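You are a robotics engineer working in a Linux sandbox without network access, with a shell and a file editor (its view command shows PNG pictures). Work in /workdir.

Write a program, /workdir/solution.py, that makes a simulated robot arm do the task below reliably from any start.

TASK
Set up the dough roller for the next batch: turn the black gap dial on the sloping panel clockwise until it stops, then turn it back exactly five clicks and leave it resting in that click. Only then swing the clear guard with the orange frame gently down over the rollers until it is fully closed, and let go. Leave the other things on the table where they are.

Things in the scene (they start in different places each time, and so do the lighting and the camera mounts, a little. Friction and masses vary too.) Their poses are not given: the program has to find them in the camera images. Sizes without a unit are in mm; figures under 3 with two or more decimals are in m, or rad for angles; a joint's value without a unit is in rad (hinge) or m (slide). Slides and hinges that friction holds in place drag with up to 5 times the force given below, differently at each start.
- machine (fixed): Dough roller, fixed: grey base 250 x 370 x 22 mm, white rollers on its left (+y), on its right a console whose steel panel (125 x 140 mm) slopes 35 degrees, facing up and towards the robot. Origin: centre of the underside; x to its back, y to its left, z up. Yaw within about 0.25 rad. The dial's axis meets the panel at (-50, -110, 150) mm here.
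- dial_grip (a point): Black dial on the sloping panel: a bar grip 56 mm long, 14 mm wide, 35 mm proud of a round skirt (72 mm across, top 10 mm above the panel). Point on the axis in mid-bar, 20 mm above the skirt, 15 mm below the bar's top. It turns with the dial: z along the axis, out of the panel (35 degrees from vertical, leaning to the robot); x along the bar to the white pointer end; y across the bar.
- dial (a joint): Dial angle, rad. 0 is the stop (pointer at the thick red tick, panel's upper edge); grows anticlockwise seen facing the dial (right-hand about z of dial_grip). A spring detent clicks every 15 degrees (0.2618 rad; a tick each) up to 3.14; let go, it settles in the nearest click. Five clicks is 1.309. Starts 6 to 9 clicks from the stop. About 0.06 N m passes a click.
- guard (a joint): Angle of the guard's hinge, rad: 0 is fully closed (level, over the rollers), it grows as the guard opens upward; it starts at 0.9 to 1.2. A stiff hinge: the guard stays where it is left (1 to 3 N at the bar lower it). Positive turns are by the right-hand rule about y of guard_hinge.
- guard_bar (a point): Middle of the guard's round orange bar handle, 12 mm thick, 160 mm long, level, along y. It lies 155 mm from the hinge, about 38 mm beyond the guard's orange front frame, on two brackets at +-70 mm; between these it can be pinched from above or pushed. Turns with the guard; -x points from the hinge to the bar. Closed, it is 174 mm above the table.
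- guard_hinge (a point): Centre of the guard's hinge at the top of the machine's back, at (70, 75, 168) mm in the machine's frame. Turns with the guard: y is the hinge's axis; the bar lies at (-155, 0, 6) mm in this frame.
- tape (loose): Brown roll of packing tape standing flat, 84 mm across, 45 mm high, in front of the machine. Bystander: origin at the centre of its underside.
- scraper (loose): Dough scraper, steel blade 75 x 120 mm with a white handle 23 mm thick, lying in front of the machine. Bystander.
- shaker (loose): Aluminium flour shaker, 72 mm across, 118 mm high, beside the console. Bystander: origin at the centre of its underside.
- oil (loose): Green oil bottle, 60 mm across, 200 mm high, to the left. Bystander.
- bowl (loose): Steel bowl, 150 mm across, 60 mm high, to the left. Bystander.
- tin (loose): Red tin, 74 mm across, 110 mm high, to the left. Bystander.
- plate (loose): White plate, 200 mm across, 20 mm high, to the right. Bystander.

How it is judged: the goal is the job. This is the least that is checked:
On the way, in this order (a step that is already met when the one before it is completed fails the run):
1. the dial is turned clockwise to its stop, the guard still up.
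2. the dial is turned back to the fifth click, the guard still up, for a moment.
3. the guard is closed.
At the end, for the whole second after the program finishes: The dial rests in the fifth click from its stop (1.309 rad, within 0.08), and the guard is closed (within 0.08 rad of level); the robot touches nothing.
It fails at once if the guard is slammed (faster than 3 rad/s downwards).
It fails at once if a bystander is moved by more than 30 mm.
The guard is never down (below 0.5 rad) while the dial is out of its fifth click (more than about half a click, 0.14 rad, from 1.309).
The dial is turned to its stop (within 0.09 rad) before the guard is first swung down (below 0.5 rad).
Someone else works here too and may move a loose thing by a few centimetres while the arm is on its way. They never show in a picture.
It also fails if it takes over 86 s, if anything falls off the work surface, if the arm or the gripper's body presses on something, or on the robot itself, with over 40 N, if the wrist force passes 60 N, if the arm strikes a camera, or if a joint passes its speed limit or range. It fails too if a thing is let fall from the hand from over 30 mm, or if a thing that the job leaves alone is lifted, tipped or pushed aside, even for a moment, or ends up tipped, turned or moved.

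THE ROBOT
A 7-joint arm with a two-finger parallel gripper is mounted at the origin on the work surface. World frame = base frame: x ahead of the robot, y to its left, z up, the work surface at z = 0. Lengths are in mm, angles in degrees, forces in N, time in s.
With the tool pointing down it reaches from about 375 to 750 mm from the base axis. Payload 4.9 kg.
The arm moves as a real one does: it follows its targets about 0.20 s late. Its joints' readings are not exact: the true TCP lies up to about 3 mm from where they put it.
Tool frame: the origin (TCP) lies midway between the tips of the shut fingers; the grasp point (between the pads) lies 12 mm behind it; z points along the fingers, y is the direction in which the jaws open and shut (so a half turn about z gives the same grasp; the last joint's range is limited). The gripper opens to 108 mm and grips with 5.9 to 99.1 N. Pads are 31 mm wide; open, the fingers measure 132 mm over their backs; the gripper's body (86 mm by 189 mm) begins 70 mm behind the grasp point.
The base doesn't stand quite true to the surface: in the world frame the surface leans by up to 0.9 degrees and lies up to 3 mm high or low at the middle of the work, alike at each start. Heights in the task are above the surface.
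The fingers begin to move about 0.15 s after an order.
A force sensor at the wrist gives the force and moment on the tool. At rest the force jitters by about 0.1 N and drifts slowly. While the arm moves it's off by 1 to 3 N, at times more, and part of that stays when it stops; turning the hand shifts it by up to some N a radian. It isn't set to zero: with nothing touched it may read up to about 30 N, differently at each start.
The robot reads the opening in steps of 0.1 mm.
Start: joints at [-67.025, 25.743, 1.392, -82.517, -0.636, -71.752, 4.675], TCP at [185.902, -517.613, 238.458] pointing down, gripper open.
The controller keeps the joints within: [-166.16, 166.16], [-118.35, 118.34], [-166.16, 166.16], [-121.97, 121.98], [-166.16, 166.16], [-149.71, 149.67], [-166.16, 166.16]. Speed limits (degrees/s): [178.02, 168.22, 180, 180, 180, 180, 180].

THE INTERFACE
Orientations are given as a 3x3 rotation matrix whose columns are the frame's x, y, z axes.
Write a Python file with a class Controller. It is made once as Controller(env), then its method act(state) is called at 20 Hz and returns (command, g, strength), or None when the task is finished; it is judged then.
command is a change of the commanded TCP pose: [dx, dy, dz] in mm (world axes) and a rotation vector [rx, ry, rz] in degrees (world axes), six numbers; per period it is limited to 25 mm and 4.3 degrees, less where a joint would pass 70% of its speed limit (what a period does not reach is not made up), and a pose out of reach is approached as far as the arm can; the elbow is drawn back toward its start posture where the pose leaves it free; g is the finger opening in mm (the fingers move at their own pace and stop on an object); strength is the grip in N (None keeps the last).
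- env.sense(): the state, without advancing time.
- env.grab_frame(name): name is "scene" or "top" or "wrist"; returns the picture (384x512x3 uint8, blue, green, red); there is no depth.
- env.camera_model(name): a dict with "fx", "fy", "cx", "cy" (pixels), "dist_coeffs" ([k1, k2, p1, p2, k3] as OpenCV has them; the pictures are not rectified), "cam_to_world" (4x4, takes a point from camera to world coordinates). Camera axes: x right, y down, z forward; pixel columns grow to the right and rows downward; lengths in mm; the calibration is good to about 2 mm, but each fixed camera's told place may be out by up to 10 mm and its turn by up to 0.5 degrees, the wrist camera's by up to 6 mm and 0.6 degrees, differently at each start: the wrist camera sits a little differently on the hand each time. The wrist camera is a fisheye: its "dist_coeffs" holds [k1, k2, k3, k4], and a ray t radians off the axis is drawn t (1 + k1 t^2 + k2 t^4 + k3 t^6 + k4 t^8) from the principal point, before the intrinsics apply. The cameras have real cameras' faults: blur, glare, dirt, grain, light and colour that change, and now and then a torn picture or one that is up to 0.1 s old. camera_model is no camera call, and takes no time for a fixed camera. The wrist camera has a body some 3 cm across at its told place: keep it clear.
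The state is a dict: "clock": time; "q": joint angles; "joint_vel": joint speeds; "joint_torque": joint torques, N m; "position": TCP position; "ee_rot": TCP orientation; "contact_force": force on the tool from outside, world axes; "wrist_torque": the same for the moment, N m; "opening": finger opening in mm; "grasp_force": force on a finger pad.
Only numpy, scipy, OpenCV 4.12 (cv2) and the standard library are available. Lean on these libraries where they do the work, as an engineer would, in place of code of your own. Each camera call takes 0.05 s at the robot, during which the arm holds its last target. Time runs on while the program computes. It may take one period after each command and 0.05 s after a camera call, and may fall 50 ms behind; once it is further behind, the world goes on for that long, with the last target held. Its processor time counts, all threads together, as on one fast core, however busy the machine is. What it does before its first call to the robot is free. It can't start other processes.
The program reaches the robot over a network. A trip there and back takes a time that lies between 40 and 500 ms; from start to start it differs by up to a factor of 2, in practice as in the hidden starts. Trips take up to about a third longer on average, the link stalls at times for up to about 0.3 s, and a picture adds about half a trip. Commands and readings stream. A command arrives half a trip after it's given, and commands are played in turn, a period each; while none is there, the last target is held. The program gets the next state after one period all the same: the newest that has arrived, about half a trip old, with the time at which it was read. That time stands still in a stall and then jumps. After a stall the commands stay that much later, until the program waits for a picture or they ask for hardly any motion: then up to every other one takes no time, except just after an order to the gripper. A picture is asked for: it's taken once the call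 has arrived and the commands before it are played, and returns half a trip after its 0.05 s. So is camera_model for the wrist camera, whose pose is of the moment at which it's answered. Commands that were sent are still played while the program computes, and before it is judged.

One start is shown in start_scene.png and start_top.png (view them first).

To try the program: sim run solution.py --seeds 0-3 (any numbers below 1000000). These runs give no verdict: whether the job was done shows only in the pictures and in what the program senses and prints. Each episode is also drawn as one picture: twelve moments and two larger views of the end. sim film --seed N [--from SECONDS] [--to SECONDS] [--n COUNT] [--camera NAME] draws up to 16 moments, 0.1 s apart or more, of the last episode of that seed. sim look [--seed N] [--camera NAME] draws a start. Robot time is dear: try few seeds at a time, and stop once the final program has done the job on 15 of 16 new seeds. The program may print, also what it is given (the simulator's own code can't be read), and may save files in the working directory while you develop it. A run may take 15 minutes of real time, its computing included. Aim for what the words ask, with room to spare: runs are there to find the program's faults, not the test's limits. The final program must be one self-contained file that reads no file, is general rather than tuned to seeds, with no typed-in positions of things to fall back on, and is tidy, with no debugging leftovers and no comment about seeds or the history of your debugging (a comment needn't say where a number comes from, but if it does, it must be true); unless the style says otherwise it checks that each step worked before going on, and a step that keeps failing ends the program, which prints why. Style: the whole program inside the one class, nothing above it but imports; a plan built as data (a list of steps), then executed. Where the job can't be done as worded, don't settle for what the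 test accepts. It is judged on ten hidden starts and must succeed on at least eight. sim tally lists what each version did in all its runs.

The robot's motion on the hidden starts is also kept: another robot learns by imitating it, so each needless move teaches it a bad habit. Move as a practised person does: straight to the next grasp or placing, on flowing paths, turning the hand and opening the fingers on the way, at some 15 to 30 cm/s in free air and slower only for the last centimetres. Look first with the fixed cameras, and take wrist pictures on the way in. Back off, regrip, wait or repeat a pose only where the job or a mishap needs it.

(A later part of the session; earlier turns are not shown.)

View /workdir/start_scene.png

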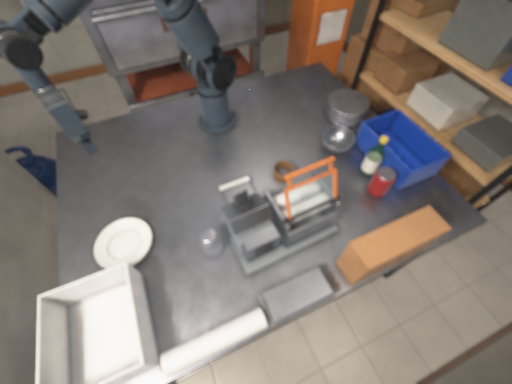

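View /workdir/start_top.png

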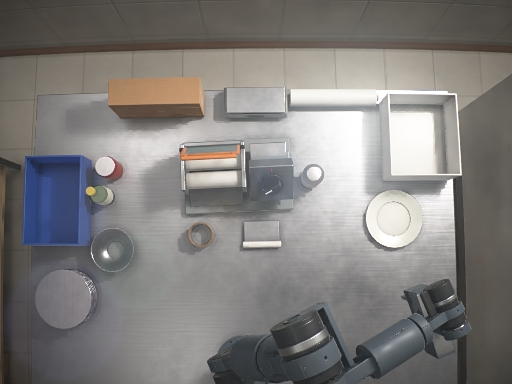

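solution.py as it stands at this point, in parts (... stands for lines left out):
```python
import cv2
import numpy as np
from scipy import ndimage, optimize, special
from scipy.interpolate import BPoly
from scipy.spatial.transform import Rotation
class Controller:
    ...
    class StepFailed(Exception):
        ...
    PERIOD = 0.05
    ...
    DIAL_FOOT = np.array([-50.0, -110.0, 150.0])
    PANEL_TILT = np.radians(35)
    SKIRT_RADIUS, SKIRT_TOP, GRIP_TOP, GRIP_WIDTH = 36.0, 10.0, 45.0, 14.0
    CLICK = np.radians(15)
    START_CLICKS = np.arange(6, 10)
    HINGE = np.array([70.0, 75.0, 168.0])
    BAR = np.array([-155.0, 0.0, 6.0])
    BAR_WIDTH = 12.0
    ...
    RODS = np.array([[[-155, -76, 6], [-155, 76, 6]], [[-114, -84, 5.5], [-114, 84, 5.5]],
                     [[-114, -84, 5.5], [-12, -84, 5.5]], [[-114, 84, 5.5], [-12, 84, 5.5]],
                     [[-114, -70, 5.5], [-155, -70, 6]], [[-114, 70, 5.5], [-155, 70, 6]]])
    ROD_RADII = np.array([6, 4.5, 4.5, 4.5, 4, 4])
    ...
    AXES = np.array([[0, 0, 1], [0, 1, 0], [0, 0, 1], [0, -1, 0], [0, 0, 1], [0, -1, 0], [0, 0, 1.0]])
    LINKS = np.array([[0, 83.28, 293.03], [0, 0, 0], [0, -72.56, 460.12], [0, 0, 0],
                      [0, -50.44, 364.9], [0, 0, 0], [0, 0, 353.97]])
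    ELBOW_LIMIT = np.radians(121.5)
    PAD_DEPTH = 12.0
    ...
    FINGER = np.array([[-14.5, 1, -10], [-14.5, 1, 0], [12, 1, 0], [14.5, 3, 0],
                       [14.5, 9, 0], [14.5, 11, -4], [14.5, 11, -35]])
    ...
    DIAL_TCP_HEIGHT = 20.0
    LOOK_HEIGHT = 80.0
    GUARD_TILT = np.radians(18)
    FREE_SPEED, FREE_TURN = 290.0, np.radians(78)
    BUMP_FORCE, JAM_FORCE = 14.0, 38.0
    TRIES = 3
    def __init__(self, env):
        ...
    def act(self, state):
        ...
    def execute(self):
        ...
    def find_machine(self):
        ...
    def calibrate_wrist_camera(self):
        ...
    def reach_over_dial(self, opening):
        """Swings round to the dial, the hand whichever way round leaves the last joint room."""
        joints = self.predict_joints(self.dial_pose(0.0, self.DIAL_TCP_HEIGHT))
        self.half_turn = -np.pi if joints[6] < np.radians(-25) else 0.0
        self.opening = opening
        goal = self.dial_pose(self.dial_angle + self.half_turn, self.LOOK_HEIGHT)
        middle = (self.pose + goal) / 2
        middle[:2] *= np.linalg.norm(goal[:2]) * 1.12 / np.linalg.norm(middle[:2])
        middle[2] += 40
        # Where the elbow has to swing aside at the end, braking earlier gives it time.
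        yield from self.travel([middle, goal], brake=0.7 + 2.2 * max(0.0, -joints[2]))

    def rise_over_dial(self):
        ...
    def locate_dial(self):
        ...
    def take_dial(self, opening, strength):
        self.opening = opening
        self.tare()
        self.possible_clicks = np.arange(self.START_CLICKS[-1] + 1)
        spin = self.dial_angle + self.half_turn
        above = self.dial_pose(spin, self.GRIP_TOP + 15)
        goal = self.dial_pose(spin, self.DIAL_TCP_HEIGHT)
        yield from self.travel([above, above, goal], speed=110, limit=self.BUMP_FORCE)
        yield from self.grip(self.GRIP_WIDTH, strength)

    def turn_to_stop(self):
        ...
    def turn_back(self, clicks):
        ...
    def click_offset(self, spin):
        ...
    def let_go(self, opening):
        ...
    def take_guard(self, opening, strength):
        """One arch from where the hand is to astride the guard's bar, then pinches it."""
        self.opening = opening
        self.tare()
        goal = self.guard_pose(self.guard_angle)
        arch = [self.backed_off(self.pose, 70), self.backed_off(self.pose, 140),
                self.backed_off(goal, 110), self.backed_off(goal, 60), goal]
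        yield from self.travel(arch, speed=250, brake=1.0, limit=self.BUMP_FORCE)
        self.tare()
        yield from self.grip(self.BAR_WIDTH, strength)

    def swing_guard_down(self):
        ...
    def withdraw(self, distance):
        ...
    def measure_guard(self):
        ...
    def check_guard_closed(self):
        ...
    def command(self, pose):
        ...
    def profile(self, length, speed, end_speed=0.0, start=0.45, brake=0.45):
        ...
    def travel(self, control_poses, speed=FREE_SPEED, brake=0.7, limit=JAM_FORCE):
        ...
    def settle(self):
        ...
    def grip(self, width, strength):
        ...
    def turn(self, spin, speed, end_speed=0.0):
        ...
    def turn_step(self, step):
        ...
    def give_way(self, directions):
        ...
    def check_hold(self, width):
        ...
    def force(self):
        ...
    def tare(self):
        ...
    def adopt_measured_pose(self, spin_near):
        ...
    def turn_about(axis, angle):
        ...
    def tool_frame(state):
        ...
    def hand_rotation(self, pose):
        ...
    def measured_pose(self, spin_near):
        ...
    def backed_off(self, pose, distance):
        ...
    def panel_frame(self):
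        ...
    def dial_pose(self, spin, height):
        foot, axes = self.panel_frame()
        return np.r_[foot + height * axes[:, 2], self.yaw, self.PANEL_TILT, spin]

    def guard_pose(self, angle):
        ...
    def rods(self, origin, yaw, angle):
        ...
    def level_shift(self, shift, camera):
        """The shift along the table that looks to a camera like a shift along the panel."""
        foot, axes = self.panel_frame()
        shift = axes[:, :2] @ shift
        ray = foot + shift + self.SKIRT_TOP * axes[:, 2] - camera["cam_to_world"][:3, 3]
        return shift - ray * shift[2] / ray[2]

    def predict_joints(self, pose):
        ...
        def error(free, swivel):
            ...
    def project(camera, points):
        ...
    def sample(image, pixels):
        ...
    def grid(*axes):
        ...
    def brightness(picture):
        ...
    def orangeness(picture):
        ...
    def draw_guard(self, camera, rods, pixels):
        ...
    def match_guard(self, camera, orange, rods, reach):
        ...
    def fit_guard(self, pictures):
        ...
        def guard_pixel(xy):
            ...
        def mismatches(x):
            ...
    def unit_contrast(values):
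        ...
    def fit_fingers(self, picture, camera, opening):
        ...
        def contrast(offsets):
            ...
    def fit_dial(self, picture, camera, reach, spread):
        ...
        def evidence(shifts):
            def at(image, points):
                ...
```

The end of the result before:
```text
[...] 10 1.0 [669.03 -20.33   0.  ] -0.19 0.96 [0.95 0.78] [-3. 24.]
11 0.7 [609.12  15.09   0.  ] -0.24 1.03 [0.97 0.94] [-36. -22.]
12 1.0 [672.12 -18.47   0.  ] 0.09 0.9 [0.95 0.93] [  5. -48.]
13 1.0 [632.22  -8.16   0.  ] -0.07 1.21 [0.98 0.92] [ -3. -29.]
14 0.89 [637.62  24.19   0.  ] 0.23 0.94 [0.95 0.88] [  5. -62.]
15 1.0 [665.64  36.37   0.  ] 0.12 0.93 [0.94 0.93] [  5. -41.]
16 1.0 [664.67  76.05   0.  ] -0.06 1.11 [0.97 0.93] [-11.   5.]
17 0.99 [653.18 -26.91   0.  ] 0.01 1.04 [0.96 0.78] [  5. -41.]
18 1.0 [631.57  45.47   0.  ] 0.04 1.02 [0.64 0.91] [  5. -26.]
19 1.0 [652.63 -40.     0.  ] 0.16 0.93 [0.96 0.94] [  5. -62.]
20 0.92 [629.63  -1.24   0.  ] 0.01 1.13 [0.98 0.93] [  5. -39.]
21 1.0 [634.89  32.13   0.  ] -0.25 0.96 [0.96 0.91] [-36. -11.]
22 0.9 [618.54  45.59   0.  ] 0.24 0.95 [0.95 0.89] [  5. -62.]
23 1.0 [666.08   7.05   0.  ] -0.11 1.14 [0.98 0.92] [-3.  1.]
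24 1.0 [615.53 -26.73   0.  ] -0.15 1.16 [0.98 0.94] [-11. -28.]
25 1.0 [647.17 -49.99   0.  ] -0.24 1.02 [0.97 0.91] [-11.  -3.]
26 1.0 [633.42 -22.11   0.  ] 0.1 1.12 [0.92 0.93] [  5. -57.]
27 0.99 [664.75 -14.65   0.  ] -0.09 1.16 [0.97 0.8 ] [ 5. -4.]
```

```bash
cd /workdir; cat > ends.py <<'E'
import sys,glob,cv2,numpy as np,os
o=[]
for s in sys.argv[1:]:
    f=max(glob.glob('pics/film_*_%s.png'%s),key=os.path.getmtime);im=cv2.imread(f)
    a=cv2.resize(im[675+100:675+290,600+170:600+420],None,fx=2,fy=2,interpolation=cv2.INTER_CUBIC);cv2.putText(a,s,(5,25),0,.9,(0,255,255),2);o.append(a)
while len(o)%4:o.append(o[0]*0)
cv2.imwrite('z2.png',cv2.vconcat([cv2.hconcat(o[i:i+4]) for i in range(0,len(o),4)]))
E
for s in 11 13 18 21 24 16; do sim run dev.py --seeds $s > o$s.txt; cat o$s.txt | grep -v "drawn\|1 run"; done; python3 ends.py 0 1 2 3 11 13 18 21 24 16; python3 show.py $(grep -oh 'data/r_.*pkl' o11.txt o24.txt) >/dev/null
```

View /workdir/z.png

View /workdir/z2.png

```text
seed 11: ran (23.49 s, 0.23 s of it while the program computed)
  peaks (forces smoothed over 0.04 s; joint_speed as a share of its limit): {'wrist_N': 18.59, 'joint_speed': 0.58}
  printed:
    guard [609.  15.   0.] -0.238 1.027 [0.97 0.94]
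    dial [ 1.2 -1.2] 9 0.96
    fingers [ 5.3 -2.3 -0.8] 1.0
    dial [8.8 2.8] 9 0.91
    click at 0.6 offs 0.9
    click at 75.8 offs -0.0
    seat: TCP z over nominal -4.3 strength 9.6
    guard seen 0.02
    Done: the dial rests in its fifth click and the guard is closed.
    half 0.0 q7 -135.0 5.0 q4 -121.7 q3 -63.0 data/r_40315_18632.pkl
seed 13: ran (22.16 s, 0.2 s of it while the program computed)
  peaks (forces smoothed over 0.04 s; joint_speed as a share of its limit): {'wrist_N': 18.1, 'joint_speed': 0.3}
  printed:
    guard [632.  -8.   0.] -0.073 1.214 [0.98 0.92]
    dial [ 3.6 -2.4] 8 0.94
    fingers [ 0.  -3.   4.9] 1.0
    dial [ 8.4 -9.2] 8 0.96
    click at 0.2 offs 1.2
    click at 75.8 offs -0.3
    seat: TCP z over nominal -7.2 strength 10.5
    guard seen -0.01
    Done: the dial rests in its fifth click and the guard is closed.
    half -3.1 q7 5.0 130.0 q4 -121.2 q3 -25.0 data/r_41798_18595.pkl
seed 18: ran (23.02 s, 0.21 s of it while the program computed)
  peaks (forces smoothed over 0.04 s; joint_speed as a share of its limit): {'wrist_N': 16.89, 'joint_speed': 0.35}
  printed:
    guard [632.  45.   0.] 0.041 1.017 [0.64 0.91]
    dial [-0.8 -0.4] 8 0.96
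    fingers [ 3.4 -0.8  4.9] 1.0
    dial [-2.4 -9.2] 8 0.91
    click at 0.5 offs 0.8
    click at 75.6 offs -0.2
    seat: TCP z over nominal -7.4 strength 9.9
    guard seen 0.01
    Done: the dial rests in its fifth click and the guard is closed.
    half -3.1 q7 5.0 124.0 q4 -120.9 q3 -24.0 data/r_42588_18435.pkl
seed 21: ran (22.33 s, 0.15 s of it while the program computed)
  peaks (forces smoothed over 0.04 s; joint_speed as a share of its limit): {'wrist_N': 14.35, 'joint_speed': 0.53}
  printed:
    guard [635.  32.   0.] -0.248 0.961 [0.96 0.91]
    dial [-2.4 -1.2] 8 0.87
    fingers [-1.9 -0.4  2.7] 1.0
    dial [-9.2 -3.6] 8 0.89
    click at 0.7 offs 1.3
    click at 76.1 offs 0.2
    seat: TCP z over nominal -3.3 strength 7.9
    guard seen -0.01
    Done: the dial rests in its fifth click and the guard is closed.
    half 0.0 q7 -108.0 5.0 q4 -121.7 q3 -60.0 data/r_42017_18708.pkl
seed 24: ran (20.62 s, 0.17 s of it while the program computed)
  peaks (forces smoothed over 0.04 s; joint_speed as a share of its limit): {'wrist_N': 17.58, 'joint_speed': 0.36}
  printed:
    guard [616. -27.   0.] -0.154 1.156 [0.98 0.94]
    dial [ 4.  -1.6] 7 0.94
    fingers [-4.1  4.9  2.2] 0.98
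    dial [ 10.4 -14. ] 7 0.98
    click at -0.2 offs 1.4
    click at 75.5 offs 0.7
    seat: TCP z over nominal -7.1 strength 9.9
    guard seen 0.01
    Done: the dial rests in its fifth click and the guard is closed.
    half -3.1 q7 5.0 127.0 q4 -121.7 q3 -33.0 data/r_38693_18566.pkl
seed 16: ran (21.33 s, 0.19 s of it while the program computed)
  peaks (forces smoothed over 0.04 s; joint_speed as a share of its limit): {'wrist_N': 17.13, 'joint_speed': 0.36}
  printed:
    guard [665.  76.   0.] -0.063 1.105 [0.97 0.93]
    dial [ 2.  -2.4] 7 0.96
    fingers [3.4 1.1 2.2] 1.0
    dial [1.2 3.6] 7 0.91
    click at -0.3 offs 1.1
    click at 74.9 offs 0.8
    seat: TCP z over nominal -1.9 strength 8.5
    guard seen 0.02
    Done: the dial rests in its fifth click and the guard is closed.
    half 0.0 q7 -95.0 5.0 q4 -121.4 q3 -27.0 data/r_37780_18284.pkl
```

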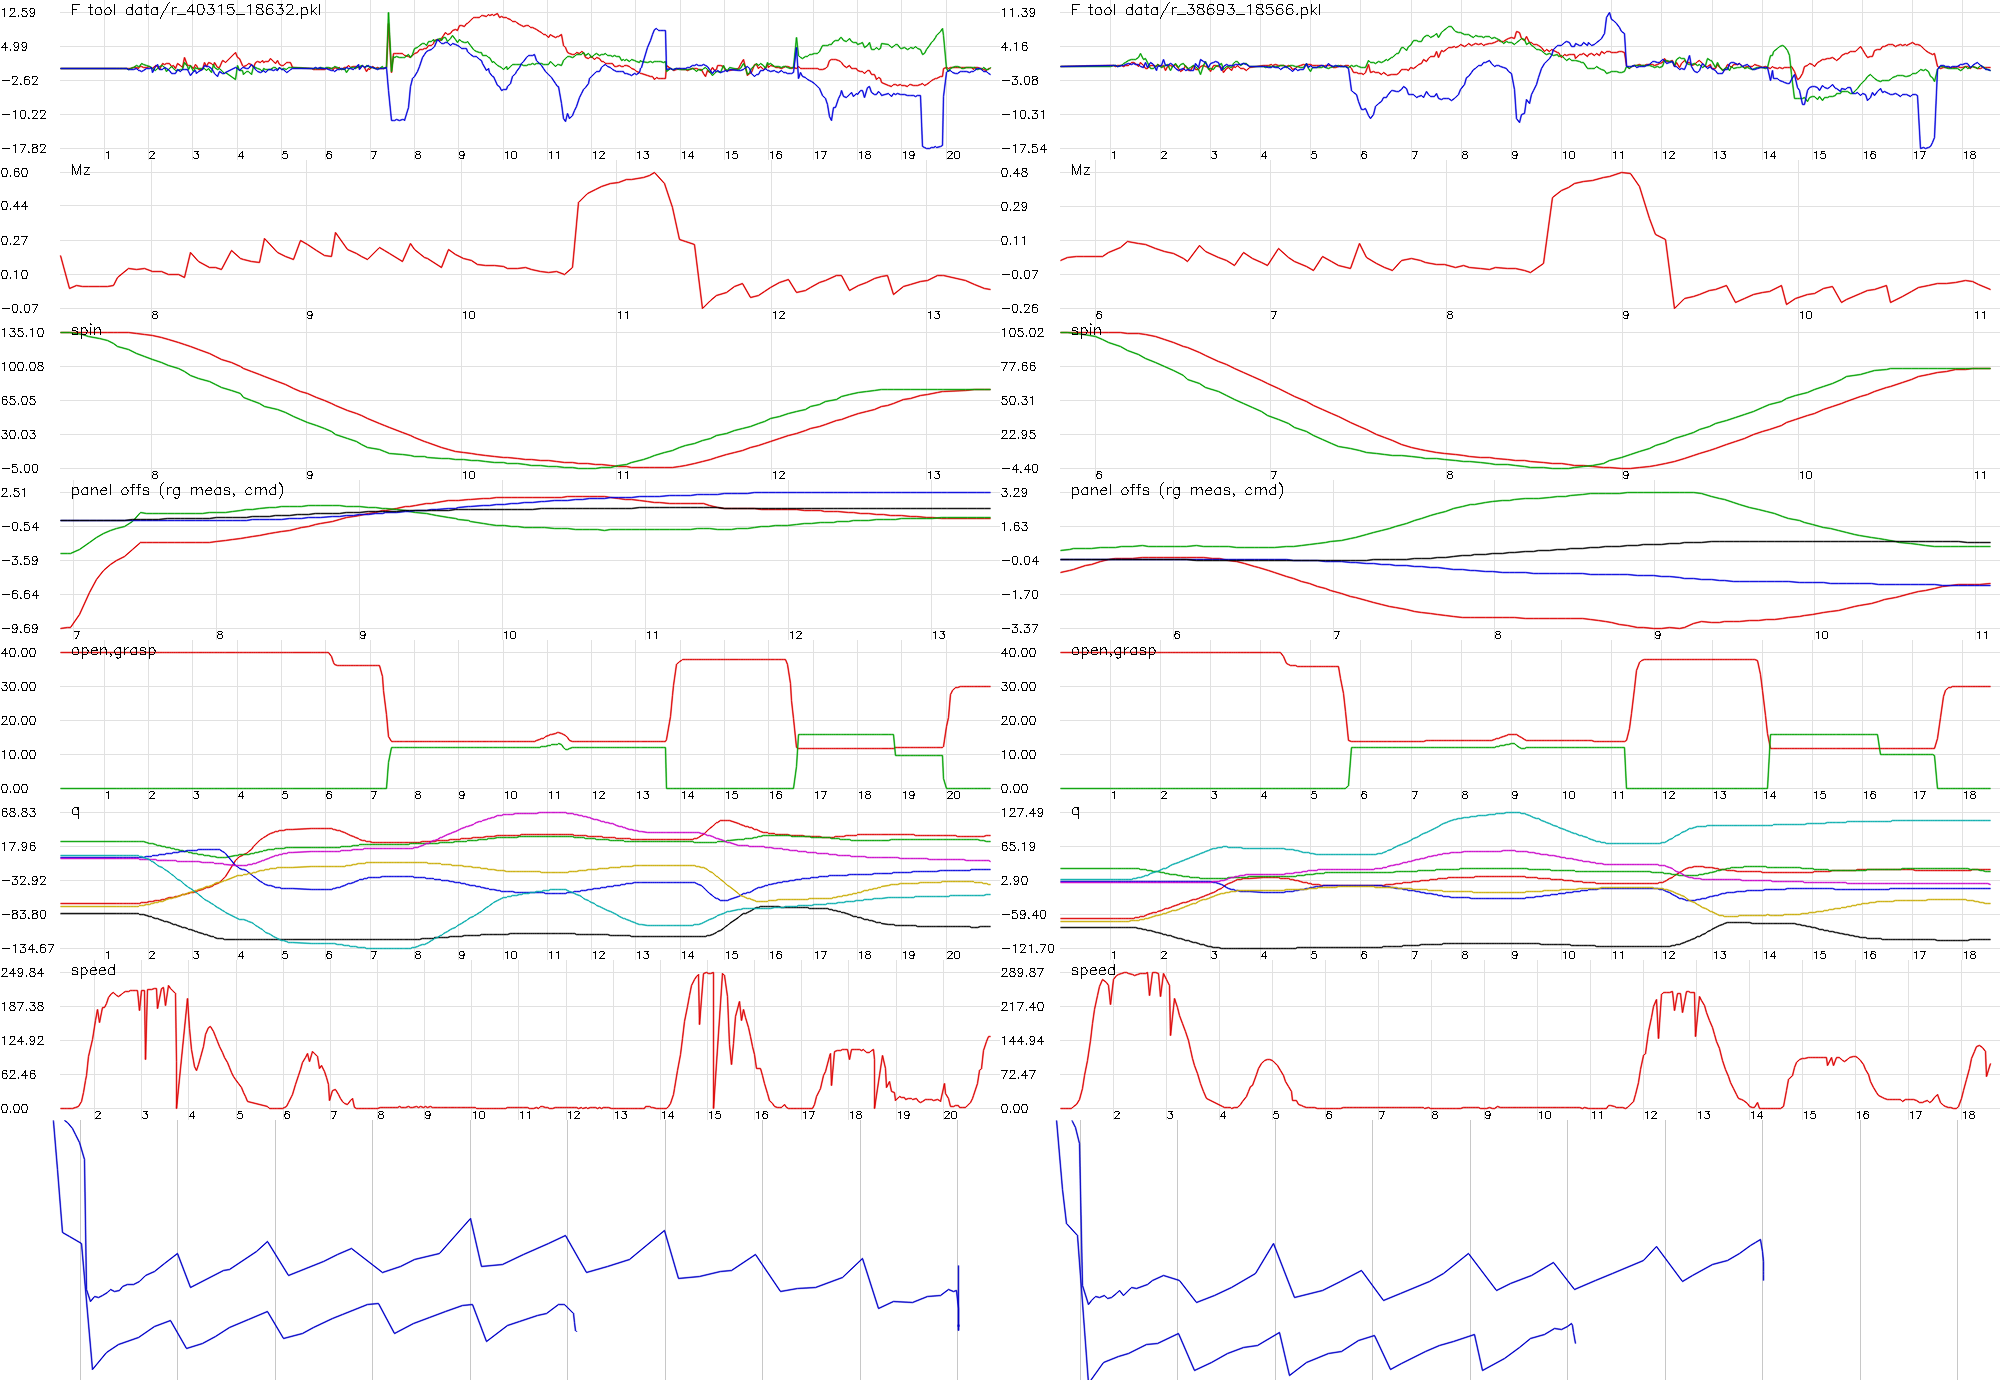

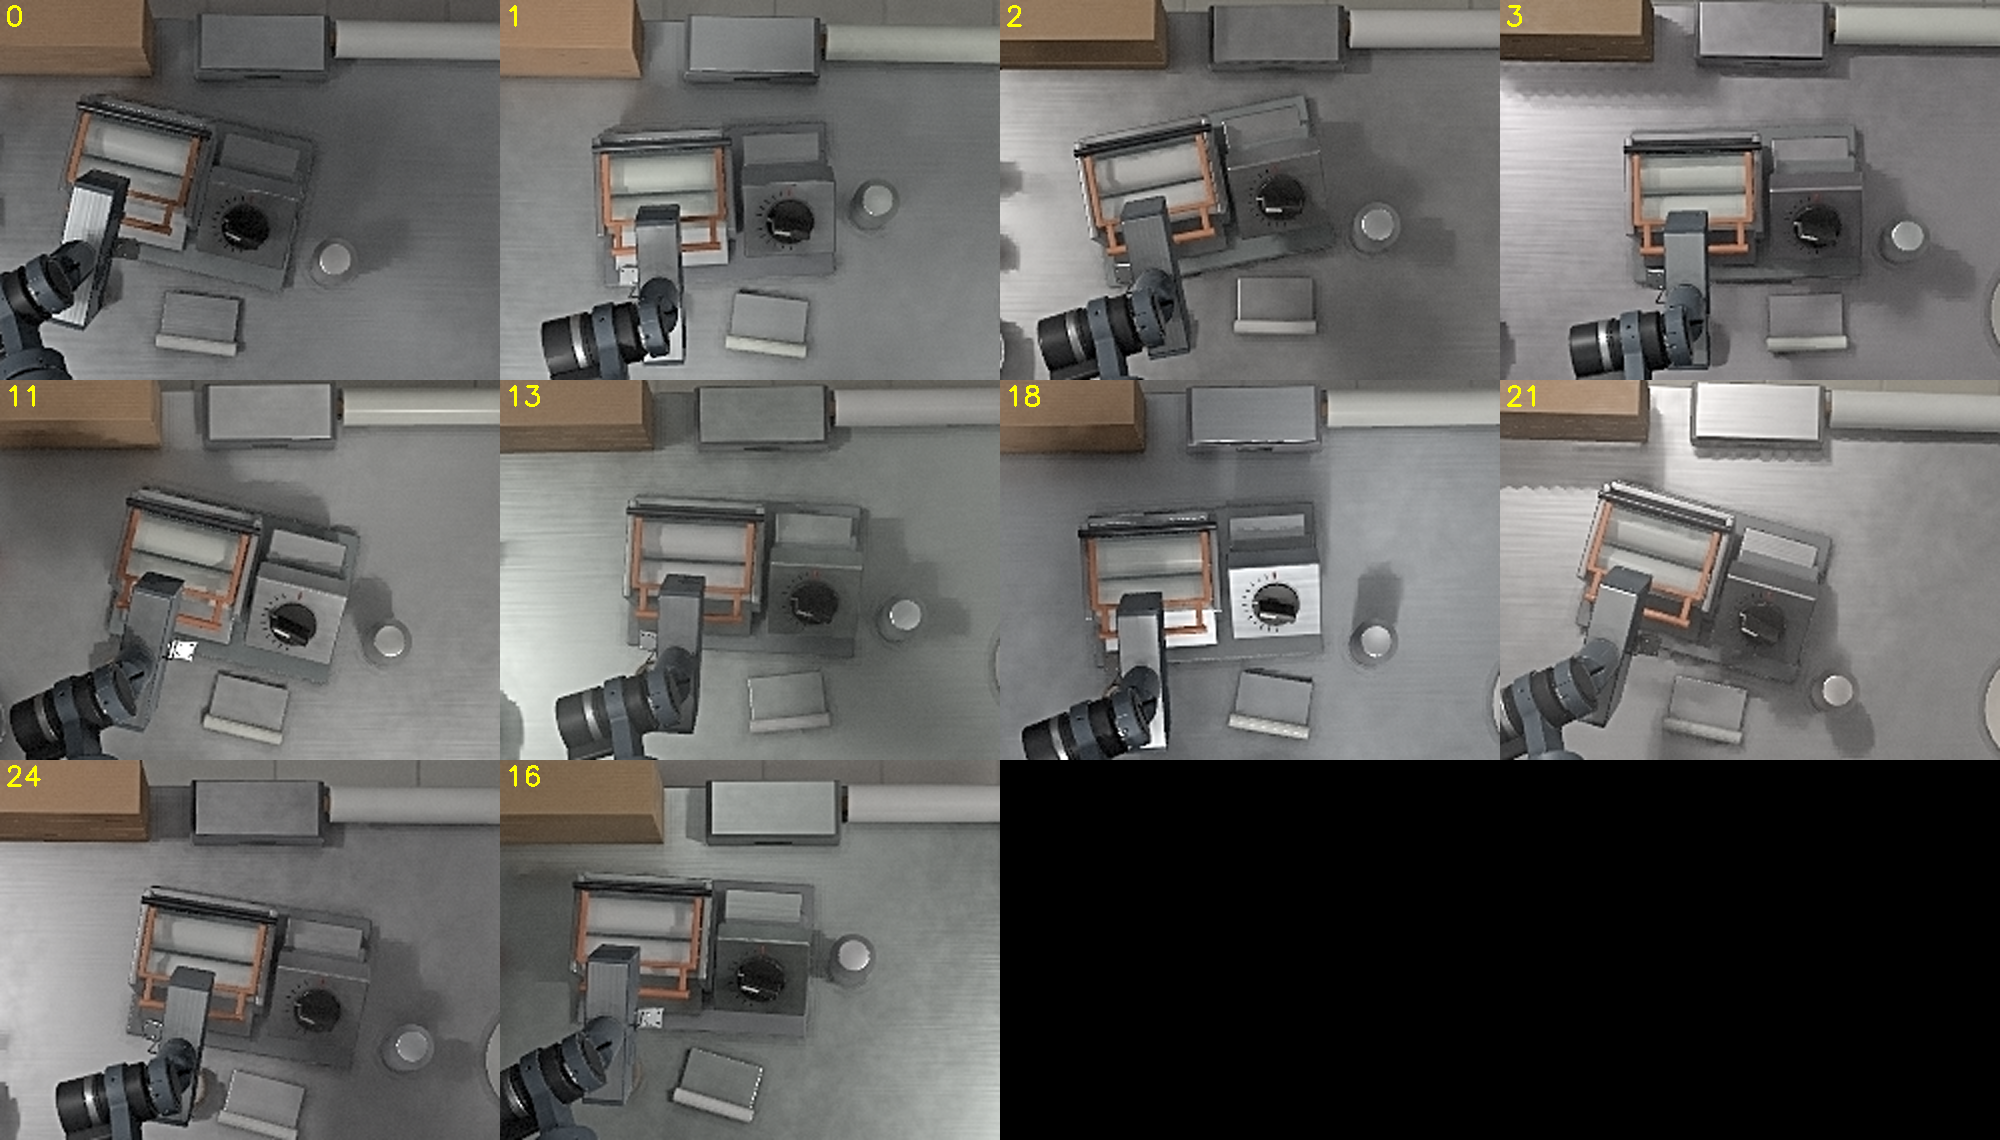

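```bash
cd /workdir; cp solution.py v2.py; python3 - <<'E'
s=open('solution.py').read()
def rep(a,b):
    global s
    assert s.count(a)==1,a;s=s.replace(a,b)
rep("joints[6] < np.radians(-25)","joints[6] < np.radians(125)")
rep('''        foot, axes = self.panel_frame()
        return np.r_[foot + height * axes[:, 2], self.yaw, self.PANEL_TILT, spin]''','''        """The hand on the dial's axis; clear of the dial it leans less, which spares the elbow."""
        foot, axes = self.panel_frame()
        eased = np.radians(0.1) * max(0.0, height - self.GRIP_TOP - 10)
        return np.r_[foot + height * axes[:, 2], self.yaw, self.PANEL_TILT - eased, spin]''')
rep("self.GRIP_TOP + 15)","self.GRIP_TOP + 10)")
rep('''        arch = [self.backed_off(self.pose, 70), self.backed_off(self.pose, 140),
                self.backed_off(goal, 110), self.backed_off(goal, 60), goal]
''','''        rise = np.array([self.backed_off(self.pose, 70), self.backed_off(self.pose, 140)])
        rise[:, 4] += (goal[4] - self.pose[4]) * np.array([0.3, 0.7])
        arch = [*rise, self.backed_off(goal, 110), self.backed_off(goal, 60), goal]
''')
open('solution.py','w').write(s)
E
python3 mkdev.py; for s in 0 10 11 21; do sim run dev.py --seeds $s > o$s.txt; cat o$s.txt | grep -v "drawn\|1 run"; done;  python3 show.py $(grep -oh 'data/r_.*pkl' o0.txt o11.txt) >/dev/null
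```

View /workdir/z.png

```text
seed 0: ran (21.83 s, 0.17 s of it while the program computed)
  peaks (forces smoothed over 0.04 s; joint_speed as a share of its limit): {'wrist_N': 19.53, 'joint_speed': 0.35}
  printed:
    guard [660.  67.   0.] -0.234 1.148 [0.97 0.58]
    dial [ 4.4 -4. ] 9 0.98
    fingers [ 3.4 -1.5  4.1] 1.0
    dial [ 2.  -0.8] 9 0.74
    click at 0.1 offs 2.2
    click at 76.3 offs 0.0
    seat: TCP z over nominal -9.6 strength 10.2
    guard seen -0.04
    Done: the dial rests in its fifth click and the guard is closed.
    half -3.1 q7 5.0 161.0 q4 -121.1 q3 -45.0 data/r_39743_18486.pkl
seed 10: ran (23.2 s, 0.2 s of it while the program computed)
  peaks (forces smoothed over 0.04 s; joint_speed as a share of its limit): {'wrist_N': 22.53, 'joint_speed': 0.34}
  printed:
    guard [669. -20.   0.] -0.189 0.96 [0.95 0.78]
    dial [ 0.4 -2.4] 8 0.96
    fingers [ 3.7  3.4 -1.4] 1.0
    dial [  6.8 -11.6] 8 0.81
    click at 1.1 offs 0.3
    click at 75.4 offs 0.8
    seat: TCP z over nominal -9.0 strength 13.4
    guard seen 0.01
    Done: the dial rests in its fifth click and the guard is closed.
    half -3.1 q7 5.0 149.0 q4 -118.0 q3 -27.0 data/r_39057_18491.pkl
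seed 11: ran (22.86 s, 0.2 s of it while the program computed)
  peaks (forces smoothed over 0.04 s; joint_speed as a share of its limit): {'wrist_N': 30.57, 'joint_speed': 0.49}
  printed:
    guard [609.  15.   0.] -0.238 1.027 [0.97 0.94]
    dial [ 1.2 -1.2] 9 0.96
    fingers [ 5.3 -2.3 -0.8] 1.0
    dial [11.2 -1.2] 9 0.96
    click at 0.5 offs 1.0
    click at 75.7 offs 1.0
    seat: TCP z over nominal -4.5 strength 9.8
    guard seen 0.02
    Done: the dial rests in its fifth click and the guard is closed.
    half -3.1 q7 5.0 138.0 q4 -121.7 q3 -54.0 data/r_40315_18632.pkl
seed 21: ran (22.4 s, 0.17 s of it while the program computed)
  peaks (forces smoothed over 0.04 s; joint_speed as a share of its limit): {'wrist_N': 14.12, 'joint_speed': 0.35}
  printed:
    guard [635.  32.   0.] -0.248 0.961 [0.96 0.91]
    dial [-2.4 -1.2] 8 0.87
    fingers [-1.9 -0.4  2.7] 1.0
    dial [-9.2 -1.2] 8 0.85
    click at 0.6 offs 0.9
    click at 75.8 offs -0.0
    seat: TCP z over nominal -7.5 strength 8.2
    guard seen -0.01
    Done: the dial rests in its fifth click and the guard is closed.
    half -3.1 q7 5.0 146.0 q4 -121.7 q3 -53.0 data/r_42017_18708.pkl
```

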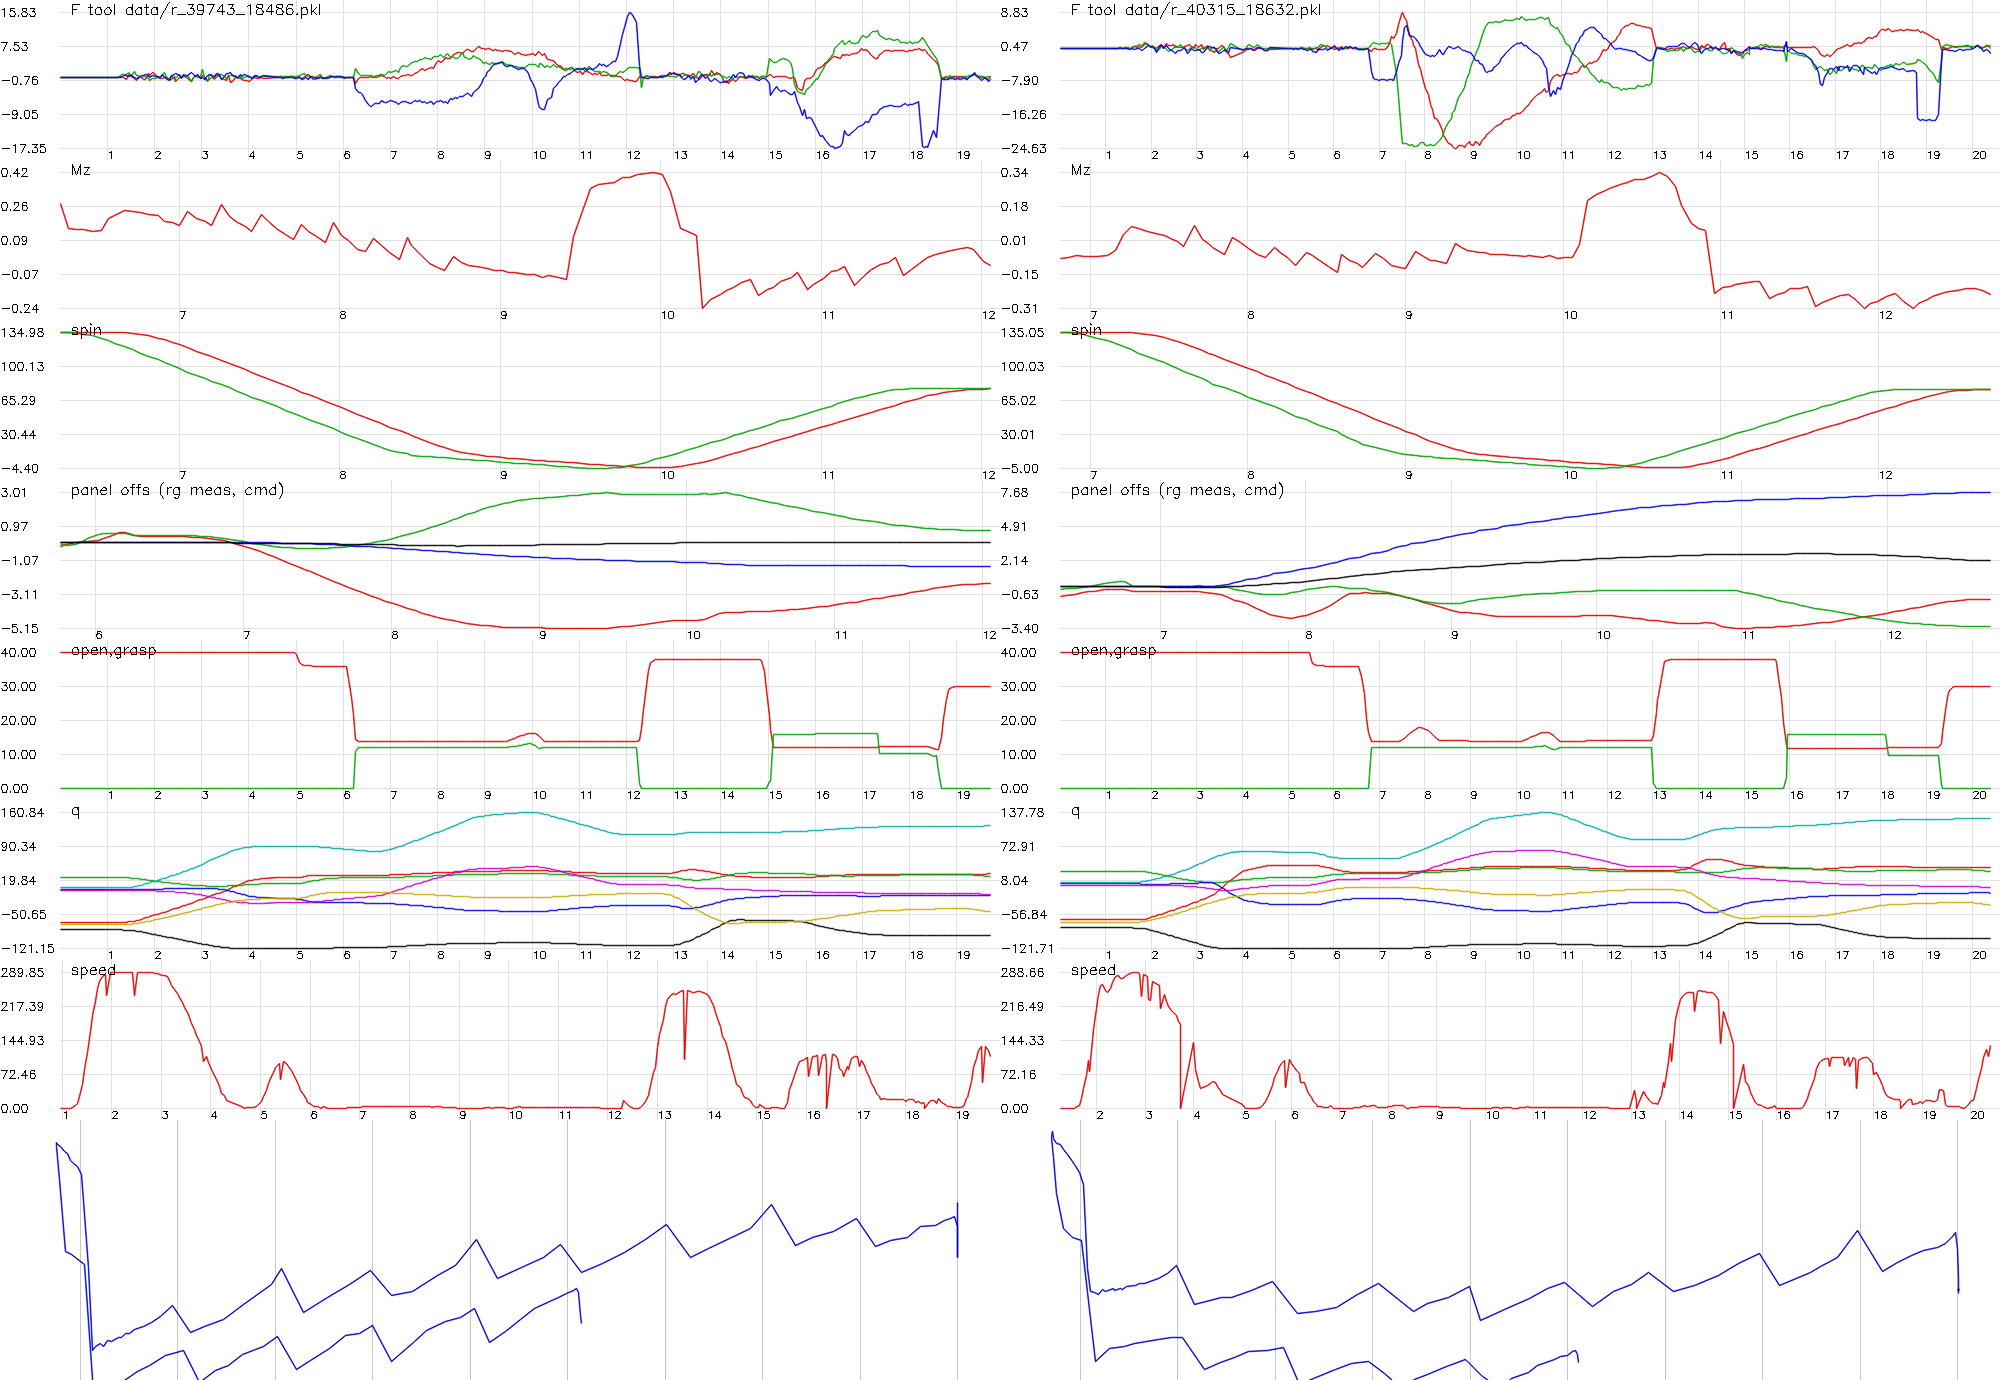

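```bash
cd /workdir; cat > t9.py <<'E'
import sys,pickle,numpy as np
from solution import Controller as C
from scipy.spatial.transform import Rotation as Ro
np.set_printoptions(precision=1,suppress=True,linewidth=190)
d=pickle.load(open(sys.argv[1],'rb'));c=C.__new__(C);c.__dict__.update(d);mk=[m[1] for m in d['marks']];foot,ax=c.panel_frame()
for l in d['log'][mk[4]:mk[6]+20:2]:
    c.state=s=l[0];p=c.measured_pose(l[1][5]);print('%.2f'%s['clock'],s['q'],(p[:3]-foot)@ax,(l[1][:3]-foot)@ax,np.degrees(p[3:]),np.degrees(l[1][5]).round(1),(s['contact_force']-l[2])@ax,s['opening'])
E
python3 t9.py data/r_40315_18632.pkl
```

```text
4.58 [  36.2   13.   -37.1 -121.7   -2.3  -16.4   62.7] [-7.5 -3.8 88.6] [-8.1 -0.5 87.6] [-13.9  32.5 -44.8] -45.0 [-0.3  0.3 -0.1] 55.94800000000001
5.06 [  37.5   13.6  -38.1 -121.7   -1.2  -15.9   62.4] [-8.2 -0.5 87.5] [-7.9 -0.5 86.7] [-13.7  32.7 -45. ] -45.0 [0.1 0.1 0.1] 55.94800000000001
5.16 [  37.5   13.6  -38.1 -121.7   -1.2  -15.9   62.4] [-8.2 -0.4 87.5] [-7.1 -0.5 83.5] [-13.7  32.7 -45. ] -45.0 [ 0.1  0.1 -0. ] 55.94800000000001
5.23 [  37.6   13.6  -38.1 -121.7   -1.2  -15.9   62.4] [-8.2 -0.4 87.5] [-5.6 -0.4 77.4] [-13.7  32.7 -45. ] -45.0 [0.1 0.  0.1] 55.94800000000001
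5.35 [  37.6   13.6  -38.1 -121.7   -1.2  -15.9   62.3] [-8.2 -0.2 87.4] [-3.5 -0.2 68.6] [-13.6  32.7 -45. ] -45.0 [-0.1  0.   0.2] 52.398
5.46 [  37.4   13.8  -38.1 -121.7   -0.8  -15.6   61.9] [-7.7 -0.2 86.4] [-1.5 -0.1 58.1] [-13.6  32.8 -45. ] -45.0 [-0.2 -0.3  0.3] 40.044000000000004
5.53 [  37.1   14.1  -37.9 -121.7   -0.2  -15.1   61.3] [-7.1 -0.  84.4] [-0.4 -0.  47.4] [-13.6  33.  -45.1] -45.0 [0.2 0.3 0.8] 36.778000000000006
5.66 [  36.    15.1  -37.3 -121.7    1.8  -13.7   59.4] [-5.5  0.4 77.7] [-0.1 -0.  37.6] [-13.5  33.4 -45.1] -45.0 [-0.4  0.2 -0. ] 36.068000000000005
5.76 [  34.6   16.3  -36.3 -121.7    4.   -12.1   57.1] [-3.8  0.6 69.5] [-0.  -0.  29.8] [-13.6  33.9 -45. ] -45.0 [ 0.  -1.   0.4] 36.068000000000005
5.86 [  32.6   17.5  -34.8 -121.7    6.3  -10.4   54.8] [-2.2  0.5 59.7] [-0.  -0.  24.4] [-13.6  34.4 -45. ] -45.0 [ 0.6 -0.5  0.6] 35.926
5.97 [  30.1   18.7  -32.7 -121.7    8.3   -8.7   52.6] [-1.3  0.4 48.4] [-0.  -0.  21.3] [-13.7  34.7 -44.9] -45.0 [-0.3 -0.2 -0.3] 35.926
6.06 [  28.1   19.5  -31.  -121.7    9.4   -7.6   51.3] [-1.1  0.2 40.1] [-0.  -0.  20.2] [-13.8  34.8 -44.9] -45.0 [0.  0.1 0.1] 35.926
6.16 [  26.3   20.2  -29.4 -121.7   10.1   -6.6   50.3] [-0.9 -0.1 32.5] [ 0. -0. 20.] [-13.8  34.9 -44.9] -45.0 [ 0.4 -0.2 -0.2] 35.926
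6.26 [  24.9   20.7  -28.1 -121.7   10.5   -5.9   49.8] [-0.8 -0.2 26.5] [ 0. -0. 20.] [-13.8  34.9 -44.9] -45.0 [-0.1 -0.1 -0.4] 35.926
6.35 [  24.1   21.1  -27.4 -121.7   10.7   -5.5   49.5] [-0.7 -0.2 23. ] [ 0. -0. 20.] [-13.7  34.9 -44.9] -45.0 [-0.1 -0.5 -0.4] 35.926
6.46 [  23.6   21.2  -26.9 -121.7   10.9   -5.2   49.3] [-0.5 -0.1 21. ] [ 0. -0. 20.] [-13.7  35.  -44.9] -45.0 [-0.2 -0.2 -0.1] 35.926
6.54 [  23.4   21.3  -26.8 -121.7   10.9   -5.1   49.2] [-0.3  0.1 20.4] [ 0. -0. 20.] [-13.7  35.  -45. ] -45.0 [-0.1  0.1  0.2] 35.926
6.66 [  23.4   21.3  -26.7 -121.7   10.9   -5.    49.2] [-0.2  0.3 20.2] [ 0. -0. 20.] [-13.6  35.  -45. ] -45.0 [-0.2  0.1  0.3] 27.832000000000004
6.75 [  23.4   21.3  -26.7 -121.7   10.9   -5.    49.2] [-0.2  0.4 20.1] [ 0. -0. 20.] [-13.6  35.  -45. ] -45.0 [-0.2  0.2  0.4] 16.330000000000002
6.86 [  23.3   21.3  -26.7 -121.7   10.9   -5.1   49.2] [-0.4  0.1 20. ] [-0. -0. 20.] [-13.7  35.  -45. ] -45.2 [-1.1 -1.1  7.3] 13.916000000000002
6.96 [  23.3   21.3  -26.7 -121.7   10.9   -5.1   49.2] [-0.4  0.  20. ] [-0.  -0.  20.1] [-13.7  35.  -45. ] -46.9 [-1.1 -0.6  7.7] 13.916000000000002
7.04 [  23.3   21.3  -26.7 -121.7   10.9   -5.1   49.2] [-0.4  0.  20. ] [-0.  -0.  20.1] [-13.7  35.  -45. ] -50.7 [-1.  -0.5  7.7] 13.916000000000002
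7.16 [  23.3   21.3  -26.7 -121.7   10.9   -5.1   49.2] [-0.4  0.  20. ] [-0.  -0.  20.2] [-13.7  35.  -45. ] -56.4 [-0.9 -0.8  7.8] 13.916000000000002
7.26 [  23.3   21.3  -26.7 -121.7   11.1   -5.    49.4] [-0.4  0.1 20. ] [-0.  -0.  20.2] [-13.6  35.  -45.3] -62.8 [ 1.4 -2.8  7.6] 13.916000000000002
7.36 [  23.4   21.3  -26.7 -121.7   11.8   -4.9   50.2] [-0.5  0.  20. ] [ 0.  -0.  20.3] [-13.6  35.1 -46.9] -69.3 [7.1 1.6 5.8] 13.916000000000002
7.47 [  23.6   21.4  -27.  -121.7   13.4   -4.7   52.1] [-0.9 -0.1 20.1] [ 0.2 -0.  20.3] [-13.6  35.3 -50.3] -75.8 [21.3  7.   1.8] 14.058000000000002
7.55 [  23.9   21.5  -27.4 -121.6   15.3   -4.7   54.2] [-1.2 -0.3 20.2] [ 0.5  0.1 20.3] [-13.6  35.4 -54.3] -82.3 [23.5  7.4 -5. ] 14.768000000000002
7.66 [  24.3   21.8  -28.1 -121.1   18.2   -5.2   57.6] [-1.8 -0.5 20.1] [ 0.7  0.1 20.2] [-13.7  35.3 -60.5] -88.8 [22.5  8.9 -3.1] 16.046000000000003
7.75 [  24.7   22.   -28.8 -120.7   20.8   -5.7   60.7] [-2.2 -0.7 20.1] [ 0.9  0.2 20.2] [-13.7  35.3 -66.2] -95.3 [22.3  9.  -2.7] 17.182000000000002
7.85 [  25.2   22.3  -29.6 -120.2   23.7   -6.2   64.2] [-2.5 -0.6 20.1] [ 1.2  0.3 20.1] [-13.7  35.2 -72.5] -101.8 [21.7 10.9 -1.4] 17.892000000000003
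7.95 [  25.6   22.6  -30.4 -119.6   26.6   -6.8   67.6] [-2.5 -0.4 20.1] [ 1.4  0.4 20.1] [-13.7  35.2 -78.7] -108.2 [21.2 12.6  0.9] 17.750000000000004
8.06 [  26.2   23.   -31.4 -119.1   29.7   -7.4   71.5] [-2.1 -0.1 20.1] [ 1.6  0.5 20.1] [-13.7  35.2 -85.6] -114.7 [22.9 13.2  1.7] 17.04
8.17 [  26.8   23.4  -32.5 -118.5   32.8   -8.    75.4] [-1.5  0.  20.1] [ 1.9  0.6 20.1] [-13.7  35.2 -92.6] -121.2 [24.6 14.   1.9] 15.904000000000002
8.25 [  27.2   23.8  -33.4 -118.    35.1   -8.4   78.5] [-0.9 -0.  20.1] [ 2.1  0.8 20.1] [-13.7  35.3 -98. ] -127.7 [25.5 13.7  1.6] 14.768000000000002
8.37 [  27.9   24.3  -34.7 -117.4   38.4   -9.2   82.9] [-0.5 -0.2 20.1] [ 2.4  0.9 20.1] [ -13.8   35.3 -105.5] -134.2 [26.2 13.6  1.5] 14.058000000000002
8.45 [  28.4   24.8  -35.7 -117.    40.7   -9.8   86.2] [-0.5 -0.3 20.1] [ 2.7  1.  20.1] [ -13.8   35.3 -110.9] -140.7 [26.  13.7  0.6] 14.058000000000002
8.57 [  29.1   25.4  -37.1 -116.5   43.9  -10.6   90.7] [-0.6 -0.5 20.1] [ 3.   1.1 20.1] [ -13.8   35.2 -118.5] -147.2 [26.5 12.5 -0.2] 14.058000000000002
8.64 [  29.6   25.8  -38.1 -116.2   45.9  -11.2   93.7] [-0.7 -0.7 20.1] [ 3.2  1.3 20.1] [ -13.9   35.2 -123.3] -153.6 [26.2 12.   0.2] 14.058000000000002
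8.72 [  30.2   26.3  -39.2 -115.8   48.   -11.9   97.2] [-1.  -1.  20.1] [ 3.5  1.4 20.1] [ -13.9   35.1 -128.7] -160.1 [24.6 11.  -0.4] 14.058000000000002
8.86 [  31.1   27.2  -41.  -115.3   51.4  -13.   102.7] [-1.5 -1.3 20.1] [ 3.8  1.4 20.1] [ -14.    35.1 -137.4] -165.6 [24.4  9.4  0.5] 14.058000000000002
8.96 [  31.7   27.9  -42.4 -114.9   53.8  -13.9  107. ] [-1.8 -1.4 20. ] [ 4.   1.5 20.1] [ -14.    35.  -143.9] -169.5 [22.   8.7  1. ] 13.916000000000002
9.06 [  32.4   28.6  -43.8 -114.5   56.2  -14.8  111.4] [-2.1 -1.3 20. ] [ 4.2  1.6 20.1] [ -14.    34.9 -150.4] -171.7 [22.2  9.3  2. ] 13.916000000000002
9.16 [  33.1   29.3  -45.3 -114.2   58.5  -15.8  115.8] [-2.1 -1.1 20. ] [ 4.5  1.7 20.1] [ -14.    34.9 -156.8] -173.0 [21.4  9.3  3. ] 13.916000000000002
9.26 [  33.7   30.   -46.5 -113.9   60.4  -16.7  119.8] [-2.4 -1.  19.9] [ 4.7  1.7 20.2] [ -13.9   34.8 -162.5] -174.2 [20.3 10.   3.9] 13.916000000000002
9.35 [  34.1   30.5  -47.5 -113.7   61.7  -17.4  122.8] [-2.4 -0.8 19.9] [ 4.9  1.8 20.2] [ -13.9   34.8 -166.6] -175.4 [19.4 10.4  5.9] 13.916000000000002
9.47 [  34.4   31.   -48.2 -113.5   62.8  -17.9  125.4] [-2.4 -0.7 19.9] [ 5.1  1.9 20.3] [ -13.9   34.8 -170.1] -176.6 [18.6  9.6  5.2] 13.916000000000002
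9.53 [  34.6   31.1  -48.5 -113.5   63.1  -18.1  126.5] [-2.4 -0.6 19.9] [ 5.3  2.  20.3] [ -13.9   34.8 -171.5] -177.8 [18.1  9.4  4.4] 13.916000000000002
9.67 [  34.7   31.4  -48.9 -113.4   63.6  -18.4  128.1] [-2.4 -0.5 19.9] [ 5.4  2.  20.3] [ -13.9   34.8 -173.6] -179.0 [17.7  8.6  2.2] 13.916000000000002
9.76 [  34.8   31.5  -49.1 -113.3   63.9  -18.6  129.1] [-2.4 -0.5 20. ] [ 5.6  2.1 20.3] [ -13.9   34.8 -174.8] -180.2 [16.9  8.5  1.2] 13.916000000000002
9.87 [  35.    31.6  -49.4 -113.3   64.1  -18.8  130.3] [-2.4 -0.4 20. ] [ 5.8  2.2 20.3] [ -13.9   34.7 -176.1] -181.4 [16.7  8.  -0.1] 13.916000000000002
9.96 [  35.1   31.8  -49.6 -113.2   64.3  -19.   131.3] [-2.4 -0.4 20. ] [ 5.9  2.2 20.3] [ -13.9   34.7 -177.2] -182.6 [16.1  7.8 -0.9] 13.916000000000002
10.06 [  35.2   31.9  -49.8 -113.2   64.5  -19.1  132.3] [-2.4 -0.3 20. ] [ 6.1  2.3 20.3] [ -13.9   34.7 -178.4] -183.8 [15.9  7.6 -1.3] 13.916000000000002
10.15 [  35.2   32.   -49.9 -113.1   64.7  -19.2  133.3] [-2.4 -0.3 20. ] [ 6.2  2.3 20.3] [ -13.9   34.7 -179.5] -185.0 [15.1  7.5 -0.8] 14.200000000000001
10.27 [  35.3   32.1  -50.1 -113.1   64.9  -19.4  134.5] [-2.6 -0.3 20. ] [ 6.4  2.4 20.2] [ -13.9   34.6 -180.9] -184.8 [14.1  6.8 -0.1] 14.768000000000002
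10.36 [  35.4   32.2  -50.3 -113.    65.1  -19.6  135.5] [-2.7 -0.3 20. ] [ 6.5  2.4 20.2] [ -13.9   34.6 -182. ] -183.5 [12.8  6.7  0.7] 15.194
10.45 [  35.5   32.3  -50.4 -113.    65.2  -19.7  136.4] [-2.8 -0.3 19.9] [ 6.6  2.5 20.2] [ -13.9   34.6 -183.1] -180.6 [11.7  6.7  1.5] 15.762000000000002
10.56 [  35.5   32.4  -50.6 -113.    65.3  -19.8  137.4] [-3.  -0.3 19.9] [ 6.7  2.5 20.3] [ -13.9   34.6 -184.1] -176.2 [11.2  6.7  3. ] 16.330000000000002
10.66 [  35.5   32.4  -50.6 -113.    65.3  -19.8  137.8] [-3.  -0.3 19.9] [ 6.8  2.6 20.3] [ -13.9   34.6 -184.4] -171.2 [11.3  6.4  4.8] 16.472
10.75 [  35.5   32.3  -50.4 -113.    64.9  -19.7  137.4] [-2.9 -0.3 19.8] [ 6.9  2.6 20.4] [ -14.    34.5 -183.6] -166.2 [ 8.7  5.3 11.6] 16.046000000000003
10.86 [  35.2   32.   -49.8 -113.1   63.9  -19.3  135.8] [-3.2 -0.3 19.8] [ 6.9  2.6 20.5] [ -14.    34.5 -181.2] -161.2 [ 7.   4.7 11.3] 14.910000000000002
10.96 [  34.8   31.5  -48.9 -113.3   62.7  -18.6  133.4] [-3.4 -0.3 19.7] [ 7.   2.7 20.6] [ -14.    34.4 -177.7] -156.2 [ 6.8  3.9 10. ] 13.916000000000002
11.06 [  34.4   30.9  -47.9 -113.5   61.1  -17.9  130.3] [-3.4 -0.6 19.8] [ 7.1  2.7 20.7] [ -14.    34.4 -173.3] -151.2 [6.5 2.6 6.6] 13.916000000000002
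11.17 [  33.9   30.2  -46.7 -113.7   59.2  -17.1  126.7] [-3.3 -0.9 19.8] [ 7.1  2.7 20.7] [ -14.1   34.4 -168. ] -146.2 [6.  2.  3.3] 13.916000000000002
```

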